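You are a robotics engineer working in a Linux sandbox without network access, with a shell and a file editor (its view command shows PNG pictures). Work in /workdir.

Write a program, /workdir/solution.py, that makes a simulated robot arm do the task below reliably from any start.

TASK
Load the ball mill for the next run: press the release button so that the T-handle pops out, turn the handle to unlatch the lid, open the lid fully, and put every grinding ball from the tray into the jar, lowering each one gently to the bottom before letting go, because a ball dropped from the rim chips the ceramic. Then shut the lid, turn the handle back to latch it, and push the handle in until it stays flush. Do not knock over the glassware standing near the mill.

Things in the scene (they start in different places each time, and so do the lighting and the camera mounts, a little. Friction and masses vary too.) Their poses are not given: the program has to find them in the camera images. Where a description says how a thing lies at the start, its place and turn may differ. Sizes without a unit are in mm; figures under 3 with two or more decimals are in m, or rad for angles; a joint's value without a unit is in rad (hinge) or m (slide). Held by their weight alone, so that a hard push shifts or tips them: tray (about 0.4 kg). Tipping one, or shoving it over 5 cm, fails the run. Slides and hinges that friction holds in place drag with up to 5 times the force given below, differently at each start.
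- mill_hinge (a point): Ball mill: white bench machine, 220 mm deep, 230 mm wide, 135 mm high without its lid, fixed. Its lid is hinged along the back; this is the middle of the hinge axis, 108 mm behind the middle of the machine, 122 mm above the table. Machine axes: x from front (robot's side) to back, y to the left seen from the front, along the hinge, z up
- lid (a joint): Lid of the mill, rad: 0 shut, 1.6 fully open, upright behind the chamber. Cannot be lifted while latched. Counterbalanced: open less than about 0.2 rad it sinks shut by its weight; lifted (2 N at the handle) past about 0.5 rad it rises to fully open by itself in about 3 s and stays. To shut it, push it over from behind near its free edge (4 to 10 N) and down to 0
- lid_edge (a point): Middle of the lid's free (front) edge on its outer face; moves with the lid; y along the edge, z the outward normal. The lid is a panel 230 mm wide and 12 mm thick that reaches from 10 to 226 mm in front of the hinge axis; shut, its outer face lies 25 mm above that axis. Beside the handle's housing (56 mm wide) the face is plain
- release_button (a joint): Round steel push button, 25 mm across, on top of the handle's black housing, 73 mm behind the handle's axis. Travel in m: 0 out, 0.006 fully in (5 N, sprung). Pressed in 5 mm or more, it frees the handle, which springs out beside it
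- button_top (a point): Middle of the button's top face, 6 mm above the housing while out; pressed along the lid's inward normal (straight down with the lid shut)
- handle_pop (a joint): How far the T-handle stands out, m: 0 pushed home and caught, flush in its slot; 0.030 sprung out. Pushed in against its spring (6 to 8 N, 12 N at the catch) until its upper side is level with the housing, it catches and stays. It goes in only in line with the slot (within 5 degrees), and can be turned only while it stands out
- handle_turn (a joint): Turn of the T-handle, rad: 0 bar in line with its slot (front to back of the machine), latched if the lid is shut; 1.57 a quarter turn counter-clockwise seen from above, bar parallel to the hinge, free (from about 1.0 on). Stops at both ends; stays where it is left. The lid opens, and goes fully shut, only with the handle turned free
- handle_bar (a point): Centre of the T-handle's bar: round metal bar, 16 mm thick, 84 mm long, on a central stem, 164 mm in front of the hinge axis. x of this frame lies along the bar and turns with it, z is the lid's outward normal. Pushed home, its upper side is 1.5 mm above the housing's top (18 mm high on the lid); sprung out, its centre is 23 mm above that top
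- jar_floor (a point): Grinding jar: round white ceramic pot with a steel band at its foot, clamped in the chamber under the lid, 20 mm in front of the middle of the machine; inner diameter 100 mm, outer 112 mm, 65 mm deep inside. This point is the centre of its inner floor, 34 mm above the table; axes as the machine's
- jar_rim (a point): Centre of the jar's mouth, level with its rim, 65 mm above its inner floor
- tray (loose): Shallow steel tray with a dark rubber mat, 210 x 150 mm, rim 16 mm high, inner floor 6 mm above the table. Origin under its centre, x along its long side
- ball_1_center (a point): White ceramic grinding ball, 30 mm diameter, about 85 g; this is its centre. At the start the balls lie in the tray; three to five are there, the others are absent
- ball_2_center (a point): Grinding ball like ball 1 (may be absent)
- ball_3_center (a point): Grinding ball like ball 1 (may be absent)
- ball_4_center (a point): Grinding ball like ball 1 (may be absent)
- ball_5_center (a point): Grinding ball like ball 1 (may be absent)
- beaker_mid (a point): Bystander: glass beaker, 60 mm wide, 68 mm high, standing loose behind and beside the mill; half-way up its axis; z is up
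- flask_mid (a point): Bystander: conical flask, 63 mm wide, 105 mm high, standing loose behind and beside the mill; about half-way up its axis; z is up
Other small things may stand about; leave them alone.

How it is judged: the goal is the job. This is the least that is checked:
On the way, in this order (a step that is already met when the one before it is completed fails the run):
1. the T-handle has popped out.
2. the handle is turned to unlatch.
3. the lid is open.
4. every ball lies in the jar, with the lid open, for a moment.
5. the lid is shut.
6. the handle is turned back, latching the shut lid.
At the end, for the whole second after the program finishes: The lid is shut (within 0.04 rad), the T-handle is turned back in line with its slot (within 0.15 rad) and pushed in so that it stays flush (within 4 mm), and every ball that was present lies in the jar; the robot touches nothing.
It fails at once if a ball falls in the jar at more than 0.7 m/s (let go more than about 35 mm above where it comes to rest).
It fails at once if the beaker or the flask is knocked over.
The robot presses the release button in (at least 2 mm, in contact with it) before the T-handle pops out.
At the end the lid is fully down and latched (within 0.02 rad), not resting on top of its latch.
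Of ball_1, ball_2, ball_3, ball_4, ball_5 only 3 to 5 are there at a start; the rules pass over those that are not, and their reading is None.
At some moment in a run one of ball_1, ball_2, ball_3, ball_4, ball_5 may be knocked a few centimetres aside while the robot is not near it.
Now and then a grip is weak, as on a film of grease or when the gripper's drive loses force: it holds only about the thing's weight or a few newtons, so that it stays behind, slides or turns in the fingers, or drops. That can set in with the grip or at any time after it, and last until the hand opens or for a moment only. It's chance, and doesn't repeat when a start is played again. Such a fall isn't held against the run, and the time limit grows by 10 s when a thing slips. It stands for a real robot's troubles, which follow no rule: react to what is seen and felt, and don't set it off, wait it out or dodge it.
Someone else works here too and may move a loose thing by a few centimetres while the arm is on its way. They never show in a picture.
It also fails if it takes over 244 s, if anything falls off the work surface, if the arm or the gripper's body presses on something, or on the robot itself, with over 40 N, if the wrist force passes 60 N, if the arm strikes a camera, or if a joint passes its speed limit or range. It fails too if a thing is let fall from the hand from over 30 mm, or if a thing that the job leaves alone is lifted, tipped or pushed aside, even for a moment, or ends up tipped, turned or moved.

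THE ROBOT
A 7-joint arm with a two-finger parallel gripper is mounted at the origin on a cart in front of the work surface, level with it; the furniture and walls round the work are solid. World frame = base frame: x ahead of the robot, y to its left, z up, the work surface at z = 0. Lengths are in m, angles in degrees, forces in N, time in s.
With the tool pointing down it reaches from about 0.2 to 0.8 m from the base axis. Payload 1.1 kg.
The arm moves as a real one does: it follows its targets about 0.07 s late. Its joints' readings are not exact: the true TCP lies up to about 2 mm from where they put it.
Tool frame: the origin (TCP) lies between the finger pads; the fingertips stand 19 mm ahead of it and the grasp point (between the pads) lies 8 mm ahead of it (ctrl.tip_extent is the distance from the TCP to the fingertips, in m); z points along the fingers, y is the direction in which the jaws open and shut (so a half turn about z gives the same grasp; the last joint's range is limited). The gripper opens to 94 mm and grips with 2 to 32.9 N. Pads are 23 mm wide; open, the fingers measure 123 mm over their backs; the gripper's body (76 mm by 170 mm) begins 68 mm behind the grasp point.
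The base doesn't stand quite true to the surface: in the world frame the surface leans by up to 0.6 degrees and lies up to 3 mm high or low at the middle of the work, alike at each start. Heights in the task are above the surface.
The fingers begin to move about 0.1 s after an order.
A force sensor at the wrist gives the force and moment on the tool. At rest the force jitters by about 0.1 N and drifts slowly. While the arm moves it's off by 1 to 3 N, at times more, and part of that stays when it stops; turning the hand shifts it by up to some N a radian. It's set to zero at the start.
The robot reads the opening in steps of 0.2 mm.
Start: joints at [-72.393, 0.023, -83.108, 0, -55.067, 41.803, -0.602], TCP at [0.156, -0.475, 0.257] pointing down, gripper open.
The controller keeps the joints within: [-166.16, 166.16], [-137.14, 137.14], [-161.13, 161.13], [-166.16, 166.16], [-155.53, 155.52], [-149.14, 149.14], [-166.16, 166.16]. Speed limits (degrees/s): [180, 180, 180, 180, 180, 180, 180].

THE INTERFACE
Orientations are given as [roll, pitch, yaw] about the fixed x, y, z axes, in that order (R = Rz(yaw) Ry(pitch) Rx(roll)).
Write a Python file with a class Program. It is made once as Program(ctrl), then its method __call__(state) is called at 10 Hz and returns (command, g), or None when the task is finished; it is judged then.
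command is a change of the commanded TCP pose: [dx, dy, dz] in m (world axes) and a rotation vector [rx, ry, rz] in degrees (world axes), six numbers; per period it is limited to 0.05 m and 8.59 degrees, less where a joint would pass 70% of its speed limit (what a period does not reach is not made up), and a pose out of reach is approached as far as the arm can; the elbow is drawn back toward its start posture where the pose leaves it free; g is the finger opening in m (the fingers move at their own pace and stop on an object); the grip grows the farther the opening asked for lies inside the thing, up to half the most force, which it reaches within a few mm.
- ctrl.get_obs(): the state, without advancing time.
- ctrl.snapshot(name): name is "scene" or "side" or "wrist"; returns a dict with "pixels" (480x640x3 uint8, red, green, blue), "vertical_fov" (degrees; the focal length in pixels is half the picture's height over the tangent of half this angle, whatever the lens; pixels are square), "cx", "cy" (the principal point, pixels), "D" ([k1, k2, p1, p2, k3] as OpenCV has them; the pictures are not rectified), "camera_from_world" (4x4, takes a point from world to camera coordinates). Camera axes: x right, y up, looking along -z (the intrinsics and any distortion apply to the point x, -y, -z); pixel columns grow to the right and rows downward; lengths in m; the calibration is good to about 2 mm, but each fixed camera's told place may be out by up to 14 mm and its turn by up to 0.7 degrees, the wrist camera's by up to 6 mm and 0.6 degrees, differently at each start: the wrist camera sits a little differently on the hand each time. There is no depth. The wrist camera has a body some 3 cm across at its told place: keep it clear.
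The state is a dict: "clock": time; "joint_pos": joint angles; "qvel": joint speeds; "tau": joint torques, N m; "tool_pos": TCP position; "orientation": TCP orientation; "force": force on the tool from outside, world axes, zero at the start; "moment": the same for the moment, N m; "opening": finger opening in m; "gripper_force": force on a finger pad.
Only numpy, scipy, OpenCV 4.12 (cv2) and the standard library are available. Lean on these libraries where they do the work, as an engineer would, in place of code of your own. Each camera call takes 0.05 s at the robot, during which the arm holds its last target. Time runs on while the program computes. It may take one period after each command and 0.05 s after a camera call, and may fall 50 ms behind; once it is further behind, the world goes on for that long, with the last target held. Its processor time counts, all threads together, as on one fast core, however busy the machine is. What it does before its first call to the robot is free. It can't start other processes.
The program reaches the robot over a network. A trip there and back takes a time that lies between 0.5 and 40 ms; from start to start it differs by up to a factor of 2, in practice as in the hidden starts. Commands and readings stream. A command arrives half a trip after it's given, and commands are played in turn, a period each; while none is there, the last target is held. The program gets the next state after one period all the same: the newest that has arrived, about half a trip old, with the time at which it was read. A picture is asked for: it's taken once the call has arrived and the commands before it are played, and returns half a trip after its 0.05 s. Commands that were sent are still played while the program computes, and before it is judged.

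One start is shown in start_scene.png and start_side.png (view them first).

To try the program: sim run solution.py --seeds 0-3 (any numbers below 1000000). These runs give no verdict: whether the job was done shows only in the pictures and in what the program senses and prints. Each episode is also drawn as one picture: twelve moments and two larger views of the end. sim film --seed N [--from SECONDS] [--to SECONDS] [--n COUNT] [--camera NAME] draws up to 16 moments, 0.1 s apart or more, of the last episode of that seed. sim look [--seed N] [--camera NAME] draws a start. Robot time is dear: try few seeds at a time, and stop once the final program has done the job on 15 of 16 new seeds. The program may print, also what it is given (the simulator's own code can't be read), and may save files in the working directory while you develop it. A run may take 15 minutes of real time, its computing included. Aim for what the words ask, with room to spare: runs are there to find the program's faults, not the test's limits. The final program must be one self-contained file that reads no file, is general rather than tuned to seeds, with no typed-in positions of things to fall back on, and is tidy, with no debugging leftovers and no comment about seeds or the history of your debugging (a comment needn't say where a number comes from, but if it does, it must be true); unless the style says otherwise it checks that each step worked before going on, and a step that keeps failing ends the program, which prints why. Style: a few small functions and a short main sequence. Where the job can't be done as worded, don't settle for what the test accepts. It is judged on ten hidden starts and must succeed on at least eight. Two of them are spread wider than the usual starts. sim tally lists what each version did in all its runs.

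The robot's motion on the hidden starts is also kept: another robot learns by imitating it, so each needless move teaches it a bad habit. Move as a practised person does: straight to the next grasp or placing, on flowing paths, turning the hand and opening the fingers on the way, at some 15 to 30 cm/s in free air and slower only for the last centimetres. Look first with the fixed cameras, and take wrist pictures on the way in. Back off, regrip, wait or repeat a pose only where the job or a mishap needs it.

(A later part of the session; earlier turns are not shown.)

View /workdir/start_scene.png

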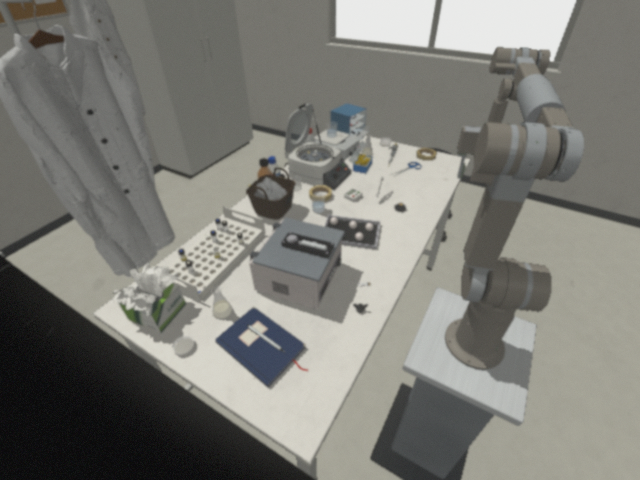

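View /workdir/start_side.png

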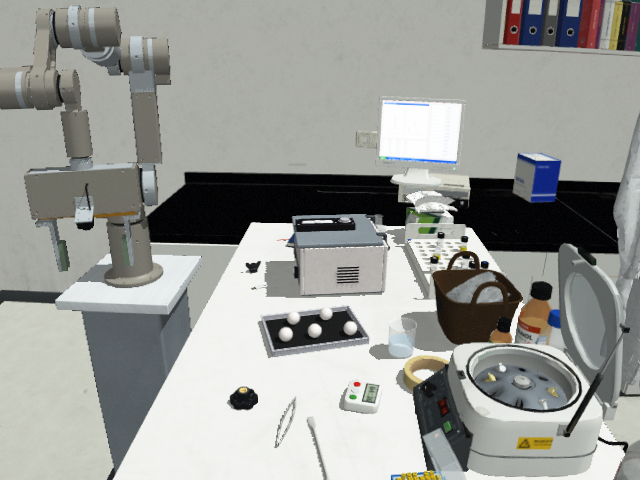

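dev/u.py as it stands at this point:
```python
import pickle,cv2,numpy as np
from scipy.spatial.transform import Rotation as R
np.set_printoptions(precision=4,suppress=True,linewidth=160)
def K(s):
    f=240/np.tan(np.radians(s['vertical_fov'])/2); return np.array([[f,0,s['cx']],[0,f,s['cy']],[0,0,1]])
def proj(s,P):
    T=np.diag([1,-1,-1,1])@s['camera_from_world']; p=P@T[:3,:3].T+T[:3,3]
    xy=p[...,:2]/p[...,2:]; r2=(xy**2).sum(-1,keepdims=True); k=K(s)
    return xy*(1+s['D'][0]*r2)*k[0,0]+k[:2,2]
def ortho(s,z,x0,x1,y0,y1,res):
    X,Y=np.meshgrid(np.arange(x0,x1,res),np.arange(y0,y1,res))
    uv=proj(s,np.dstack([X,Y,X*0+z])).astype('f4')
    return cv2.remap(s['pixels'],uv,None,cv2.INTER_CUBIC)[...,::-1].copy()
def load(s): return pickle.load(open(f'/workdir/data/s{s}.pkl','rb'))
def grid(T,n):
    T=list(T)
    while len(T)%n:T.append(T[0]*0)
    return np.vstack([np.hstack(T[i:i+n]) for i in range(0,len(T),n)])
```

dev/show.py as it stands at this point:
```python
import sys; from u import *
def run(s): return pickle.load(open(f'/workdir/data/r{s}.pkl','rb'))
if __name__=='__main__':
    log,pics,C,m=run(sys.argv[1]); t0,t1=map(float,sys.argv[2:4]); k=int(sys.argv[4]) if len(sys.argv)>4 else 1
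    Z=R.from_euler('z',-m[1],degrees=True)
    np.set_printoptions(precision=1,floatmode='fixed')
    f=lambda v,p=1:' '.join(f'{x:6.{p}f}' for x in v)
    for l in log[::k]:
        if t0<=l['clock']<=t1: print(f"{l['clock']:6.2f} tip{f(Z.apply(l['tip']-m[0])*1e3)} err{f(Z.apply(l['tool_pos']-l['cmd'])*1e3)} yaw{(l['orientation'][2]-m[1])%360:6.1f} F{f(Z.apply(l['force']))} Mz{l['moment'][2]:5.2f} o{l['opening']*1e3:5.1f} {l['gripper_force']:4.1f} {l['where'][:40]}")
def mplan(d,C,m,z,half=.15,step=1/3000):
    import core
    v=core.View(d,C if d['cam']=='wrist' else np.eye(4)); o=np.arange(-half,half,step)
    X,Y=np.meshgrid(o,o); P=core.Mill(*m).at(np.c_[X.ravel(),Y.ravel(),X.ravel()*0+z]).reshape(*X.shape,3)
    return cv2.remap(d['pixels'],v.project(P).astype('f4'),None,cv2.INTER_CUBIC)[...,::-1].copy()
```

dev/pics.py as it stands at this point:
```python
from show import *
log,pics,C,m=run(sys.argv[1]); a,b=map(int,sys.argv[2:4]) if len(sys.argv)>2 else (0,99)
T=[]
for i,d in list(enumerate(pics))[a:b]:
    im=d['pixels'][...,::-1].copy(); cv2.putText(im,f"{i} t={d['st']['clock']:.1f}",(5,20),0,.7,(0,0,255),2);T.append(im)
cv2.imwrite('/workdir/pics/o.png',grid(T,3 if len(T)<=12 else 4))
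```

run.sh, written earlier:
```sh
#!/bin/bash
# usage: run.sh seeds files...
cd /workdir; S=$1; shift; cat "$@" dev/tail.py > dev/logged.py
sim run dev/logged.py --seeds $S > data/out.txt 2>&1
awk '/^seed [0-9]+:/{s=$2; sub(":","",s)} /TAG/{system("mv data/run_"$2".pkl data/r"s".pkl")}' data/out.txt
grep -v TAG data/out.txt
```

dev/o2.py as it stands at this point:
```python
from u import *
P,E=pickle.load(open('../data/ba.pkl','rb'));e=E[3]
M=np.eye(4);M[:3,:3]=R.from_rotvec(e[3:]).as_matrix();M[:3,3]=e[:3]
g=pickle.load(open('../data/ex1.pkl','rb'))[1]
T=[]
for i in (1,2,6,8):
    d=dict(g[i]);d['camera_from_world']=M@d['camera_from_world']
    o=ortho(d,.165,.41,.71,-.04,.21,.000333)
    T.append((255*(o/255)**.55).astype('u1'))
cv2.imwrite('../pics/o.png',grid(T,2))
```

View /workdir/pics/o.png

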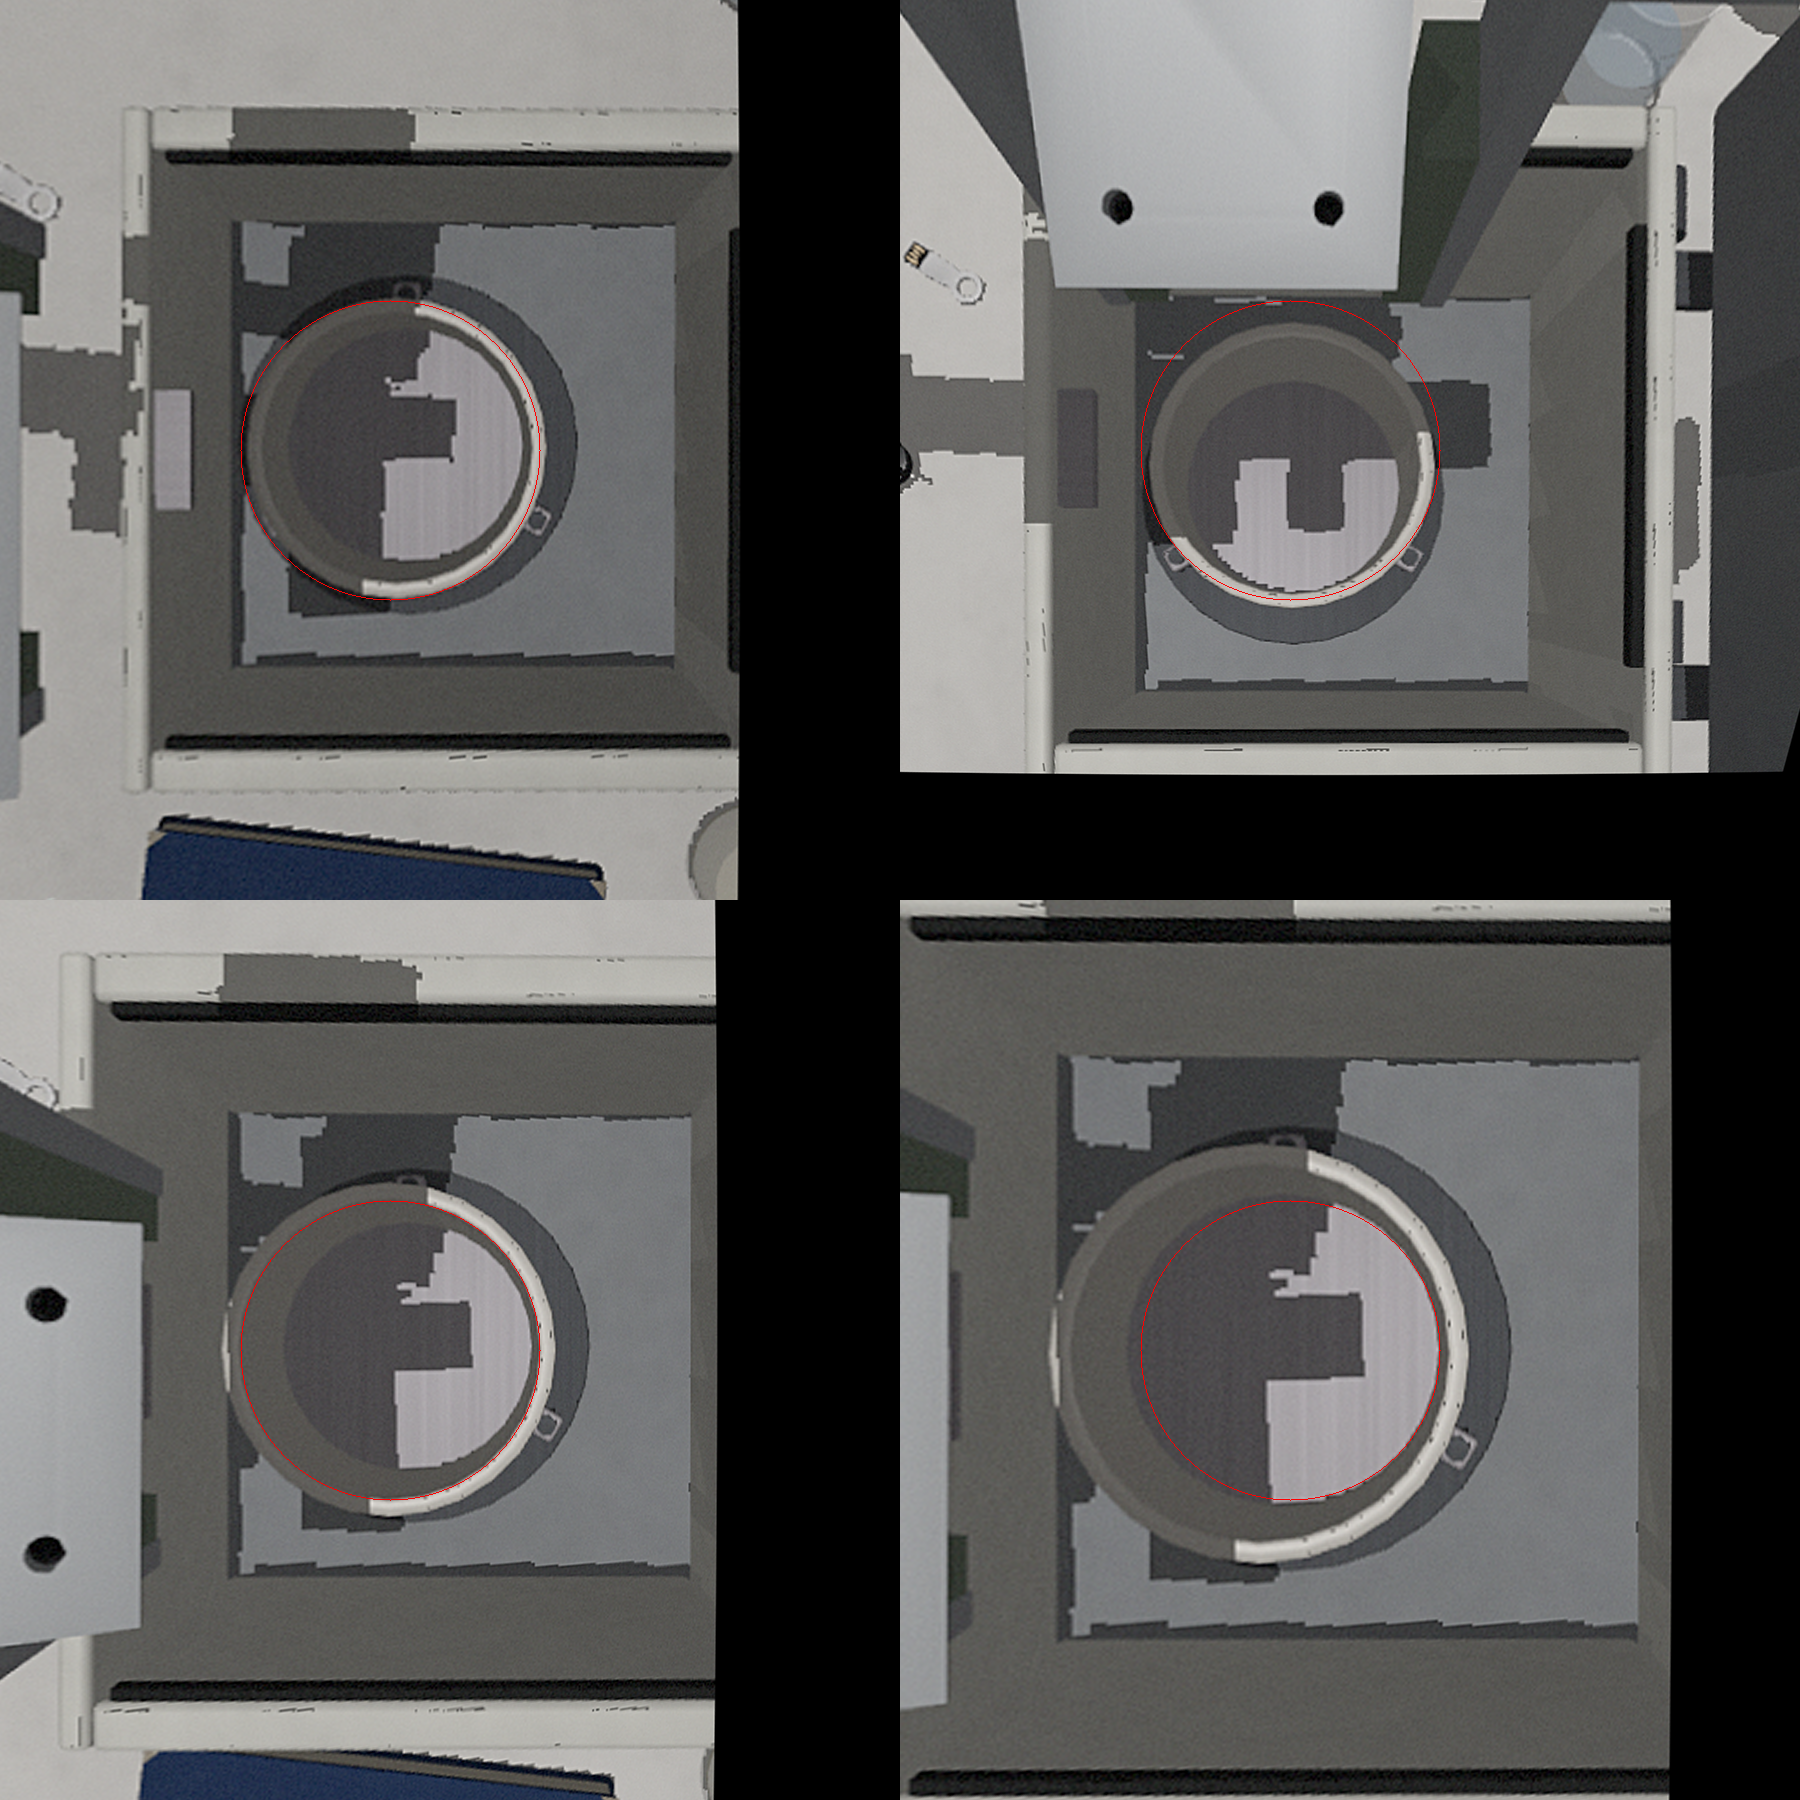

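```bash
cd /workdir/dev; cat > vis.py <<'E'

BALL = 0.015
TRAY_BALL = 0.021
JAR = np.array([-0.020, 0.0, 0.034])

def find_tray(views, mill):
    step = 0.005
    x, y = np.meshgrid(np.arange(-0.125, 0.126, step), np.arange(-0.095, 0.096, step))
    pattern = ((abs(x) > 0.102) | (abs(y) > 0.072)).astype(np.float32)
    found = []
    for view in views:
        tone = view.gray + 3 * np.ptp(cv2.blur(view.rgb, (3, 3)), axis=2).astype(np.float32)
        tone = np.minimum(tone, np.percentile(view.gray, 60))
        for side in (-1, 1):
            centre = mill.at([-0.06, 0.3 * side, 0.012])
            score, offset, yaw = best_match(view.plan(centre, 0.28, step, tone), pattern, np.arange(-90, 90, 7.5))
            found.append((score, centre + offset * step, yaw))
    return found

def edge_field(image, faint):
    image = cv2.GaussianBlur(image, (0, 0), 1.2)
    slope = cv2.Sobel(image, cv2.CV_32F, 1, 0) + 1j * cv2.Sobel(image, cv2.CV_32F, 0, 1)
    return slope ** 2 / (abs(slope) ** 2 + faint ** 2)

def outline_scores(view, field, centres):
    sight = centres - view.eye
    sight /= np.linalg.norm(sight, axis=1, keepdims=True)
    a = np.cross(sight, [1, 0, 0]); a /= np.linalg.norm(a, axis=1, keepdims=True)
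    turn = np.linspace(0, 2 * np.pi, 40, endpoint=False)[:, None]
    rim = view.project(centres[:, None] + BALL * (np.cos(turn) * a[:, None] + np.sin(turn) * np.cross(sight, a)[:, None]))
    along = (np.roll(rim, 1, 1) - np.roll(rim, -1, 1)) @ [1, 1j]
    seen = cv2.remap(field, rim.astype(np.float32), None, cv2.INTER_LINEAR) @ [1, 1j]
    return -(seen * np.conj(along / abs(along)) ** 2).real.mean(1)

def find_balls(view, centre, half, least=0.45):
    step = 0.001
    log = np.log(view.gray + 20)
    edges = edge_field(view.plan(centre, half + BALL, step, log), 0.12)
    ring = np.add.outer(1j * np.arange(-20, 21), np.arange(-20, 21))
    ring = np.exp(2j * np.angle(ring) - ((abs(ring) - 16) / 2) ** 2).astype(np.complex64)
    votes = (cv2.filter2D(edges.real, -1, ring.real) + cv2.filter2D(edges.imag, -1, ring.imag)) / abs(ring).sum()
    rows, cols = np.nonzero((votes == cv2.dilate(votes, np.ones((11, 11)))) & (votes > 0.2))
    field = edge_field(log, 0.12)
    field = np.dstack([field.real, field.imag]).astype(np.float32)
    nudges = np.mgrid[-4:5, -4:5, 0:1].reshape(3, -1).T * 0.0006
    found = []
    for i in np.argsort(-votes[rows, cols])[:14]:
        tries = centre + np.r_[(np.array([cols[i], rows[i]]) - len(votes) // 2) * step, 0] + nudges
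        scores = outline_scores(view, field, tries)
        weight = np.maximum(scores - 0.85 * scores.max(), 1e-9)
        found.append((scores.max(), weight @ tries / weight.sum(), votes[rows[i],cols[i]]))
    balls = []
    for score, place, v in sorted(found, key=lambda f: -f[0]):
        if score > least and all(np.linalg.norm(place - b[1]) > 0.024 for b in balls):
            balls.append((score,place,v))
    return balls
E
cat core.py vis.py > lib.py; cat > t2.py <<'E'
from u import *; from lib import *; import time
for s in range(16):
    d=load(s)
    m,sc=match_housing(View(d['scene']),[.5,0],.42,.004,np.arange(-45,46,3)); t=time.time()
    f=find_tray([View(d['scene']),View(d['side'])],m); b=max(f,key=lambda a:a[0])
    print(s,[round(a[0],2) for a in f],b[1],b[2],'mill frame',m.turn.inv().apply(b[1]-m.origin),b[2]-m.yaw,round(time.time()-t,2))
g=pickle.load(open('../data/ex1.pkl','rb'))[1]; C=calibrate_wrist(g[0],g[0]['st'])
for i in (1,10,11):
    t=time.time();print(i,*find_balls(View(g[i],C),np.array([.52,-.28,.021]),.13,.2),time.time()-t,sep='\n')
E
python3 t2.py
```

```text
0 [0.74, 0.34, 0.64, 0.51] [ 0.4779 -0.2308  0.012 ] 0.0 mill frame [-0.0316 -0.3286  0.012 ] 15.0 0.08
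1 [0.7, 0.21, 0.71, 0.67] [ 0.4278 -0.3566  0.012 ] -22.5 mill frame [-0.2227 -0.3338  0.012 ] -34.5 0.11
2 [0.51, 0.22, 0.62, 0.62] [0.4946 0.4232 0.012 ] -15.0 mill frame [-0.1113  0.3728  0.012 ] -3.0 0.11
3 [0.74, 0.4, 0.62, 0.51] [ 0.5733 -0.2608  0.012 ] 7.5 mill frame [-0.0104 -0.3563  0.012 ] 4.5 0.09
4 [0.75, 0.25, 0.7, 0.67] [ 0.4853 -0.3562  0.012 ] 7.5 mill frame [-0.0103 -0.3354  0.012 ] 19.5 0.09
5 [0.43, 0.76, 0.22, 0.66] [0.4814 0.2177 0.012 ] 0.0 mill frame [-0.1273  0.2225  0.012 ] 6.0 0.08
6 [0.42, 0.75, 0.3, 0.6] [0.4886 0.3215 0.012 ] -7.5 mill frame [-0.1302  0.3005  0.012 ] -4.5 0.1
7 [0.73, 0.36, 0.66, 0.5] [ 0.5241 -0.2582  0.012 ] -7.5 mill frame [ 0.0062 -0.3433  0.012 ] 1.5 0.1
8 [0.46, 0.78, 0.32, 0.59] [0.4402 0.3445 0.012 ] 7.5 mill frame [-0.1414  0.3529  0.012 ] 1.5 0.09
9 [0.44, 0.8, 0.3, 0.7] [0.5212 0.3704 0.012 ] 15.0 mill frame [0.0088 0.3625 0.012 ] 6.0 0.1
10 [0.65, 0.26, 0.62, 0.51] [ 0.4842 -0.2418  0.012 ] 7.5 mill frame [-0.0031 -0.2958  0.012 ] 19.5 0.12
11 [0.43, 0.75, 0.49, 0.68] [0.4412 0.2912 0.012 ] -30.0 mill frame [-0.1782  0.342   0.012 ] -15.0 0.11
12 [0.65, 0.28, 0.66, 0.54] [ 0.5466 -0.2961  0.012 ] -7.5 mill frame [ 0.0104 -0.3132  0.012 ] 1.5 0.11
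13 [0.69, 0.28, 0.65, 0.58] [ 0.4911 -0.3296  0.012 ] 7.5 mill frame [-0.0032 -0.351   0.012 ] 16.5 0.11
14 [0.53, 0.78, 0.27, 0.73] [0.5836 0.2724 0.012 ] 15.0 mill frame [0.0764 0.2771 0.012 ] 3.0 0.1
15 [0.38, 0.77, 0.31, 0.54] [0.4691 0.3681 0.012 ] 15.0 mill frame [-0.2191  0.3756  0.012 ] 30.0 0.09
1
(np.float64(0.9905184830629441), array([ 0.5401, -0.2425,  0.021 ]), np.float32(0.8795829))
(np.float64(0.9900988012683237), array([ 0.5053, -0.3054,  0.021 ]), np.float32(0.91041297))
(np.float64(0.7044810505708933), array([ 0.5742, -0.3031,  0.021 ]), np.float32(0.59549206))
(np.float64(0.4606578523549546), array([ 0.6055, -0.2354,  0.021 ]), np.float32(0.5342699))
(np.float64(0.3391009019345615), array([ 0.4854, -0.3304,  0.021 ]), np.float32(0.28409696))
(np.float64(0.33193559398096656), array([ 0.4823, -0.2183,  0.021 ]), np.float32(0.28791445))
(np.float64(0.3213551019547886), array([ 0.4792, -0.1796,  0.021 ]), np.float32(0.2927456))
(np.float64(0.30018695881952234), array([ 0.557 , -0.2123,  0.021 ]), np.float32(0.23173709))
(np.float64(0.29545286598914206), array([ 0.4525, -0.147 ,  0.021 ]), np.float32(0.2420476))
(np.float64(0.28217953987219413), array([ 0.5247, -0.2156,  0.021 ]), np.float32(0.23505753))
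(np.float64(0.26870897147465483), array([ 0.4797, -0.1485,  0.021 ]), np.float32(0.24095394))
(np.float64(0.2638831413703275), array([ 0.5476, -0.3163,  0.021 ]), np.float32(0.23467313))
0.06912755966186523
10
(np.float64(0.993049841932794), array([ 0.5399, -0.2431,  0.021 ]), np.float32(0.86231285))
(np.float64(0.9918123606806588), array([ 0.5739, -0.3039,  0.021 ]), np.float32(0.85243785))
(np.float64(0.9907106585681553), array([ 0.5047, -0.3063,  0.021 ]), np.float32(0.84620816))
(np.float64(0.7089731723728416), array([ 0.6056, -0.2363,  0.021 ]), np.float32(0.5734188))
(np.float64(0.4641016577846715), array([ 0.4856, -0.2258,  0.021 ]), np.float32(0.28822702))
(np.float64(0.426161334109514), array([ 0.4916, -0.3335,  0.021 ]), np.float32(0.3338622))
(np.float64(0.32850901157753726), array([ 0.4238, -0.3001,  0.021 ]), np.float32(0.30136174))
(np.float64(0.32831897112320296), array([ 0.3902, -0.2262,  0.021 ]), np.float32(0.32297948))
(np.float64(0.3201427285654958), array([ 0.4742, -0.1594,  0.021 ]), np.float32(0.2971929))
(np.float64(0.31166111894493953), array([ 0.4464, -0.3106,  0.021 ]), np.float32(0.29126468))
(np.float64(0.30440937801738704), array([ 0.5021, -0.1869,  0.021 ]), np.float32(0.28678983))
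(np.float64(0.29763512883817445), array([ 0.4074, -0.2688,  0.021 ]), np.float32(0.2865902))
(np.float64(0.2912660503409735), array([ 0.5154, -0.225 ,  0.021 ]), np.float32(0.28764215))
0.05982255935668945
11
(np.float64(0.9902803091786214), array([ 0.5053, -0.3065,  0.021 ]), np.float32(0.87778574))
(np.float64(0.9895484555344591), array([ 0.5405, -0.2434,  0.021 ]), np.float32(0.86537975))
(np.float64(0.7633635046322909), array([ 0.5748, -0.304 ,  0.021 ]), np.float32(0.6125124))
(np.float64(0.3544008017446528), array([ 0.4952, -0.3338,  0.021 ]), np.float32(0.28040677))
(np.float64(0.34848019913296846), array([ 0.4985, -0.2769,  0.021 ]), np.float32(0.3202174))
(np.float64(0.31763275851175915), array([ 0.498 , -0.2482,  0.021 ]), np.float32(0.25702918))
(np.float64(0.30283177156831165), array([ 0.4106, -0.2931,  0.021 ]), np.float32(0.3104083))
(np.float64(0.2908467287752956), array([ 0.4036, -0.1746,  0.021 ]), np.float32(0.25583258))
(np.float64(0.25888475326587645), array([ 0.4232, -0.3437,  0.021 ]), np.float32(0.2606053))
(np.float64(0.2513032678315908), array([ 0.4618, -0.3684,  0.021 ]), np.float32(0.26973814))
(np.float64(0.23574598183166368), array([ 0.4103, -0.2101,  0.021 ]), np.float32(0.24615835))
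(np.float64(0.2339007216314672), array([ 0.515, -0.227,  0.021]), np.float32(0.25631517))
0.05423402786254883
```

```bash
cd /workdir; cat > dev/p2.py <<'E'

class Program:
    def __init__(self, ctrl):
        self.arm = Arm(ctrl); self.steps=self.main()
    def __call__(self, state):
        self.arm.state=state
        return next(self.steps,None)
    def fold(self):
        a=self.arm; d=np.r_[a.give,0,0]; a.goal=a.goal+d; a.recent.extend([r+d for r in a.recent]); a.give=np.zeros(3)
    def push(self,depth,force,v=.015):
        a=self.arm; f0=a.force.copy()
        while -a.give[2]<depth and a.force[2]-f0[2]<force:
            a.give=a.give-UP*min(v*.1,.00012*(force+4-(a.force[2]-f0[2])))
            yield from a.step()
        self.fold()
        print('push',round(a.state['clock'],1),(self.mill.turn.inv().apply(a.tip-self.mill.origin)*1000).round(1),a.force.round(1),a.state['moment'].round(2))
    def soft(self,gen):
        a=self.arm
        for c in gen:
            yield c
            f=a.force; a.give=np.clip(a.give+.00012*(f-np.clip(f,-2.5,2.5)),-.008,.008)
    def main(self):
        a=self.arm
        a.correction=calibrate_wrist(a.ctrl.snapshot('wrist'),a.ctrl.get_obs())
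        m,_=match_housing(a.look('scene'),[.5,0],.42,.004,np.arange(-45,46,3)); a.look('side')
        a.opening=0
        yield from a.go(m.at([-.1,-.04,.32]),yaw=180+m.yaw)
        yield from a.wait(.2)
        m=self.mill=refine_mill(a.look(),m)
        a.tilt_axis=m.turn.apply([0,1,0])
        yield from a.go(m.at(BUTTON+.025*UP),yaw=180+m.yaw)
        yield from a.go(m.at(BUTTON+.002*UP),SLOW)
        yield from a.settle()
        yield from self.push(.016,10)
        a.opening=.04
        yield from a.go(m.at(BUTTON+.011*UP),SLOW)
        yield from a.go(m.at(BAR_OUT-.009*UP),BRISK)
        yield from a.settle()
        a.opening=.008
        yield from a.wait(.4)
        yield from self.soft(a.go(a.goal[:3],yaw=a.goal[3]+90))
        for ang in np.arange(.04,.66,.04):
            yield from self.soft(a.go(m.on_lid(BAR_OUT,ang)-.009*UP,tilt=np.degrees(ang)*.4))
            if round(ang*100)%16==0: a.look('side');a.look('scene')
        yield from self.soft(a.wait(.4)); self.fold()
        a.opening=.05
        yield from a.go(a.goal[:3]+m.turn.apply([-.03,0,.09]))
        a.look('side');a.look('scene')
        a.opening=0
        for x,y,yaw in ((-.02,.027,180),(-.02,-.027,180),(-.047,0,270)):
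            yield from a.go(m.at([x,y,.16]),yaw=yaw+m.yaw)
            yield from a.go(m.at([x,y,.068]),BRISK)
            yield from a.settle()
            yield from self.push(.04,5)
            yield from a.go(m.at([x,y,.16]),BRISK)
        a.opening=.045
        yield from a.go(m.at([-.08,-.33,.26]),yaw=180+m.yaw)
        yield from a.wait(.2)
        balls=[b[1] for b in find_balls(a.look(),np.array([.56,-.28,.021]),.14,.6)]; print(balls)
        a.look('side');a.look('scene')
        for b,(x,y) in zip(balls,((.004,.005),(-.02,-.007),(-.044,0),(-.044,0),(-.044,0))):
            a.opening=.042
            yield from a.go(np.r_[b[:2]-[.04,0],.165],yaw=180+m.yaw)
            yield from a.wait(.1)
            b=find_balls(a.look(),b,.02,.6)[0][1]
            yield from a.go(b+.03*UP)
            yield from a.go(b-.008*UP,SLOW)
            yield from a.settle()
            a.opening=.02
            yield from a.wait(.4)
            print('grip',a.state['opening'],a.tip,a.force)
            yield from a.go(np.r_[b[:2],.18])
            yield from a.go(m.at([-.07,0,.18]))
            yield from a.wait(.1)
            print([(round(s,2),(m.turn.inv().apply(p-m.origin)*1000).round()) for s,p,_ in find_balls(a.look(),m.at(JAR+BALL*UP),.04,.3)])
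            yield from a.go(m.at([x,y,.11]),BRISK)
            yield from a.go(m.at([x,y,.075]),BRISK)
            yield from a.go(m.at([x,y,.047]),SLOW if x>-.03 else .02)
            yield from a.settle()
            yield from self.push(.012,2.5)
            if x<-.03 and b is not None:
                yield from a.go(a.goal[:3]+.003*UP)
                yield from a.go(a.goal[:3]+m.turn.apply([.02,.003,0]),.03)
                yield from a.settle()
            a.opening=.034
            yield from a.wait(.4)
            yield from a.go(np.r_[a.goal[:2],.11],BRISK)
            yield from a.go(m.at([-.05,0,.18]),BRISK)
            a.look()
            if abs(a.force).max()>20: return
            if len([1 for _ in self.log if 0])>9: return
            self.n=getattr(self,'n',0)+1
            if self.n==3: break
        yield from a.settle(); a.look()
E
dev/run.sh 3 dev/core.py dev/vis.py dev/p2.py; cd dev; python3 show.py 3 4 12 2; python3 pics.py 3 15 40
```

View /workdir/pics/o.png

```text
seed 3: ran (63.2 s)
  peaks (forces smoothed over 0.04 s; joint_speed as a share of its limit): {'wrist_N': 16.01, 'joint_speed': 0.41}; upsets: ['ball_5 knocked at 29.9 s']
  printed:
    refine 0.81 4 [ 5.6460e-01  8.3400e-02 -1.3000e-03  2.2567e+00] 0.45
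    push 5.4 [ 17.2  -0.2 163.7] [-2.8 -0.2 10.2] [-0.18  0.54 -0.03]
    push 16.9 [-19.8  26.7  38.9] [-2.6 -0.7  5.9] [0.4  0.28 0.14]
    push 21.9 [-19.9 -27.3  40.4] [-1.9  0.6  6.3] [-0.47  0.23 -0.12]
    push 27.9 [-47.   -0.   40.4] [-1.  -1.1  6.9] [-0.15  0.53  0.  ]
    [array([ 0.59607284, -0.23057643,  0.021     ]), array([ 0.57315001, -0.30400799,  0.021     ]), array([ 0.63132189, -0.2157249 ,  0.021     ]), array([ 0.53921434, -0.24311902,  0.021     ]), array([ 0.50434327, -0.30597653,  0.021     ])]
    grip 0.029106 [ 0.56744247 -0.21436895  0.01396619] [-0.79207572  1.25482623  1.44811871]
    [(np.float64(0.35), array([-38., -33.,  49.]))]
    push 37.8 [ 4.3  4.4 41.7] [-0.6 -0.4  2.3] [-0.05  0.1   0.02]
    grip 0.029106 [ 0.57443355 -0.30409458  0.01393684] [-0.41946499  0.38372828 -0.41722713]
    [(np.float64(0.85), array([ 2.,  5., 49.])), (np.float64(0.37), array([-38.,   8.,  49.])), (np.float64(0.33), array([-40., -31.,  49.])), (np.float64(0.31), array([-14.,  32.,  49.]))]
    push 48.1 [-19.7  -7.4  41.6] [-1.  -0.2  2.4] [-0.05  0.11 -0.  ]
    grip 0.029106 [ 0.63823424 -0.22066903  0.01419062] [-0.54277536  0.01925624 -0.03749384]
    [(np.float64(0.77), array([11., 10., 49.])), (np.float64(0.77), array([-18.,  -7.,  49.])), (np.float64(0.4), array([  6., -54.,  49.])), (np.float64(0.39), array([  6., -23.,  49.])), (np.float64(0.37), array([-26., -35.,  49.])), (np.float64(0.35), array([-41.,  13.,  49.]))]
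    push 58.5 [-43.7  -0.4  43.1] [-1.  -0.2  2.6] [-0.07  0.12  0.  ]
seed 3 drawn, picture: /workdir/pics/film_19_3.png
1 run
  4.01 tip  16.4   -0.4  186.9 err  -0.6   -0.4    9.1 yaw 180.1 F   0.1   -0.5   -0.3 Mz-0.00 o  0.4  0.0 settle/wait/step
  4.21 tip  19.6    0.0  181.5 err   2.4    0.0    8.0 yaw 180.0 F   0.6    0.1   -0.2 Mz 0.00 o  0.4  0.0 settle/wait/step
  4.41 tip  17.7   -0.1  175.4 err   0.7   -0.1    2.4 yaw 180.0 F  -0.7   -0.2   -0.4 Mz-0.00 o  0.4  0.0 settle/wait/step
  4.61 tip  17.6   -0.1  174.0 err   0.5   -0.2    4.0 yaw 180.0 F  -0.5   -0.2    0.1 Mz 0.00 o  0.4  0.0 push/step
  4.81 tip  17.1   -0.2  170.3 err   0.1   -0.2    3.3 yaw 180.0 F  -0.6    0.3   -0.6 Mz 0.01 o  0.4  0.0 push/step
  5.01 tip  17.1   -0.2  168.7 err   0.1   -0.2    4.1 yaw 180.0 F  -2.0   -0.1    3.1 Mz-0.01 o  0.4  1.6 push/step
  5.21 tip  17.3   -0.2  165.1 err   0.2   -0.2    3.3 yaw 180.0 F  -2.1   -0.4    3.4 Mz-0.03 o  0.4  2.0 push/step
  5.41 tip  17.2   -0.2  163.7 err   0.2   -0.2    2.6 yaw 180.0 F  -2.8   -0.1   10.2 Mz-0.03 o  0.4  5.4 go/step
  5.61 tip  17.9    2.3  163.7 err   0.9    2.2   -1.3 yaw 180.1 F  -1.3   10.3   11.2 Mz-0.06 o 12.9  5.6 go/step
  5.81 tip  18.2    2.6  163.9 err   2.3    2.5   -9.6 yaw 180.1 F   1.6    3.8    4.5 Mz 0.03 o 39.0  2.4 go/step
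  6.01 tip  12.6    1.0  166.7 err   8.0    1.0  -13.0 yaw 180.1 F  -1.0   -0.0   -1.6 Mz 0.00 o 40.0  0.0 go/step
  6.21 tip   3.6    0.1  182.2 err  23.0    0.1    1.7 yaw 180.0 F  -0.3   -0.8    0.7 Mz-0.00 o 40.0  0.0 go/step
  6.41 tip -22.7   -1.9  182.9 err  21.0   -1.9    3.4 yaw 179.8 F   0.9    0.8   -0.9 Mz-0.01 o 40.0  0.0 settle/wait/step
  6.61 tip -45.4   -1.8  182.3 err   9.3   -1.8    3.2 yaw 179.8 F   0.1    0.2    0.7 Mz-0.00 o 40.0  0.0 settle/wait/step
  6.81 tip -54.8   -0.8  180.6 err   1.1   -0.8    1.6 yaw 179.9 F  -0.5   -0.0   -0.4 Mz 0.00 o 40.0  0.0 settle/wait/step
  7.01 tip -55.6   -0.8  180.0 err   0.4   -0.8    1.0 yaw 180.0 F  -0.5   -0.2   -0.5 Mz-0.01 o 40.0  0.0 wait/step
  7.21 tip -55.6   -0.5  180.0 err   0.3   -0.5    1.0 yaw 180.0 F  -0.4    1.5   -0.3 Mz 0.05 o 15.8 16.4 wait/step
  7.41 tip -55.6   -0.5  180.0 err   0.3   -0.5    1.0 yaw 180.1 F  -0.3    0.6   -0.7 Mz-0.02 o 15.8 16.4 soft
  7.61 tip -55.7   -0.5  179.9 err   0.3   -0.5    0.9 yaw 183.5 F   0.1   -0.2    2.3 Mz-0.31 o 15.8 16.5 soft
  7.81 tip -55.7   -0.6  179.9 err   0.3   -0.4    0.9 yaw 193.2 F   0.0   -4.5    2.4 Mz-0.33 o 15.8 16.5 soft
  8.01 tip -55.6   -0.9  179.9 err   0.4   -0.4    0.9 yaw 206.7 F   1.2   -4.3    1.9 Mz-0.34 o 15.8 16.5 soft
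  8.21 tip -55.5   -1.1  179.9 err   0.5    0.0    0.9 yaw 220.6 F   0.6   -5.1    0.4 Mz-0.35 o 15.8 16.5 soft
  8.41 tip -55.3   -1.3  179.9 err   0.6    0.7    0.9 yaw 234.5 F   3.0   -7.0    0.7 Mz-0.36 o 15.8 16.5 soft
  8.61 tip -55.1   -1.5  180.0 err   0.1    1.4    0.4 yaw 248.5 F   4.7   -6.6   -0.3 Mz-0.36 o 15.8 16.6 soft
  8.81 tip -54.9   -1.6  180.0 err  -3.1    2.2   -4.3 yaw 261.1 F   6.6   -6.9   -3.2 Mz-0.34 o 15.8 16.6 soft
  9.01 tip -52.5   -1.9  185.3 err  -7.1    2.1   -8.6 yaw 268.6 F   5.2   -0.5   -5.6 Mz-0.32 o 15.8 16.5 soft
  9.31 tip -47.3   -1.9  196.1 err  -8.9    2.0   -9.7 yaw 270.2 F  -1.0    2.0   -3.0 Mz-0.31 o 15.8 16.5 soft
  9.51 tip -40.9   -1.8  207.7 err -10.4    2.1   -9.6 yaw 270.2 F  -1.2    2.5   -2.3 Mz-0.31 o 15.8 16.5 soft
  9.82 tip -33.1   -1.8  219.6 err -11.5    1.7   -8.5 yaw 270.2 F  -2.5    4.3   -1.7 Mz-0.35 o 15.8 16.5 soft
 10.02 tip -24.7   -1.6  230.5 err -12.5    1.5   -7.8 yaw 270.2 F  -3.4    4.4   -1.8 Mz-0.36 o 15.8 16.5 soft
 10.32 tip -15.4   -1.5  240.8 err -13.8    1.5   -6.8 yaw 270.2 F  -2.9    2.6   -1.5 Mz-0.38 o 15.8 16.5 soft
 10.52 tip  -5.4   -1.4  250.2 err -13.9    1.4   -5.6 yaw 270.2 F  -4.3    4.1    0.6 Mz-0.39 o 15.8 16.5 soft
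 10.82 tip   5.1   -1.3  258.6 err -10.4    1.2   -2.2 yaw 270.2 F  -3.8    4.2    1.5 Mz-0.38 o 15.8 16.5 soft
 11.03 tip  11.9   -1.2  263.4 err  -4.2    1.1   -1.2 yaw 270.1 F  -4.3    3.3    4.7 Mz-0.37 o 15.8 16.5 go/step
 11.22 tip  16.0   -1.7  265.4 err   6.2    0.6  -16.2 yaw 270.2 F  -0.4   -0.3   -0.3 Mz 0.00 o 28.5  0.0 go/step
 11.43 tip  13.0   -1.9  286.1 err  15.8    0.0  -29.9 yaw 270.1 F   0.7   -0.1   -0.7 Mz-0.00 o 49.5  0.1 go/step
 11.72 tip  -0.0   -5.9  318.4 err  12.3   -5.6  -14.4 yaw 268.4 F  -0.2    0.3   -1.0 Mz-0.00 o 37.4  0.0 go/step
 11.93 tip  -8.6   -4.0  334.5 err   6.0   -7.5   18.9 yaw 261.8 F  -0.0   -0.0    0.9 Mz 0.01 o  2.8  0.0 go/step
```

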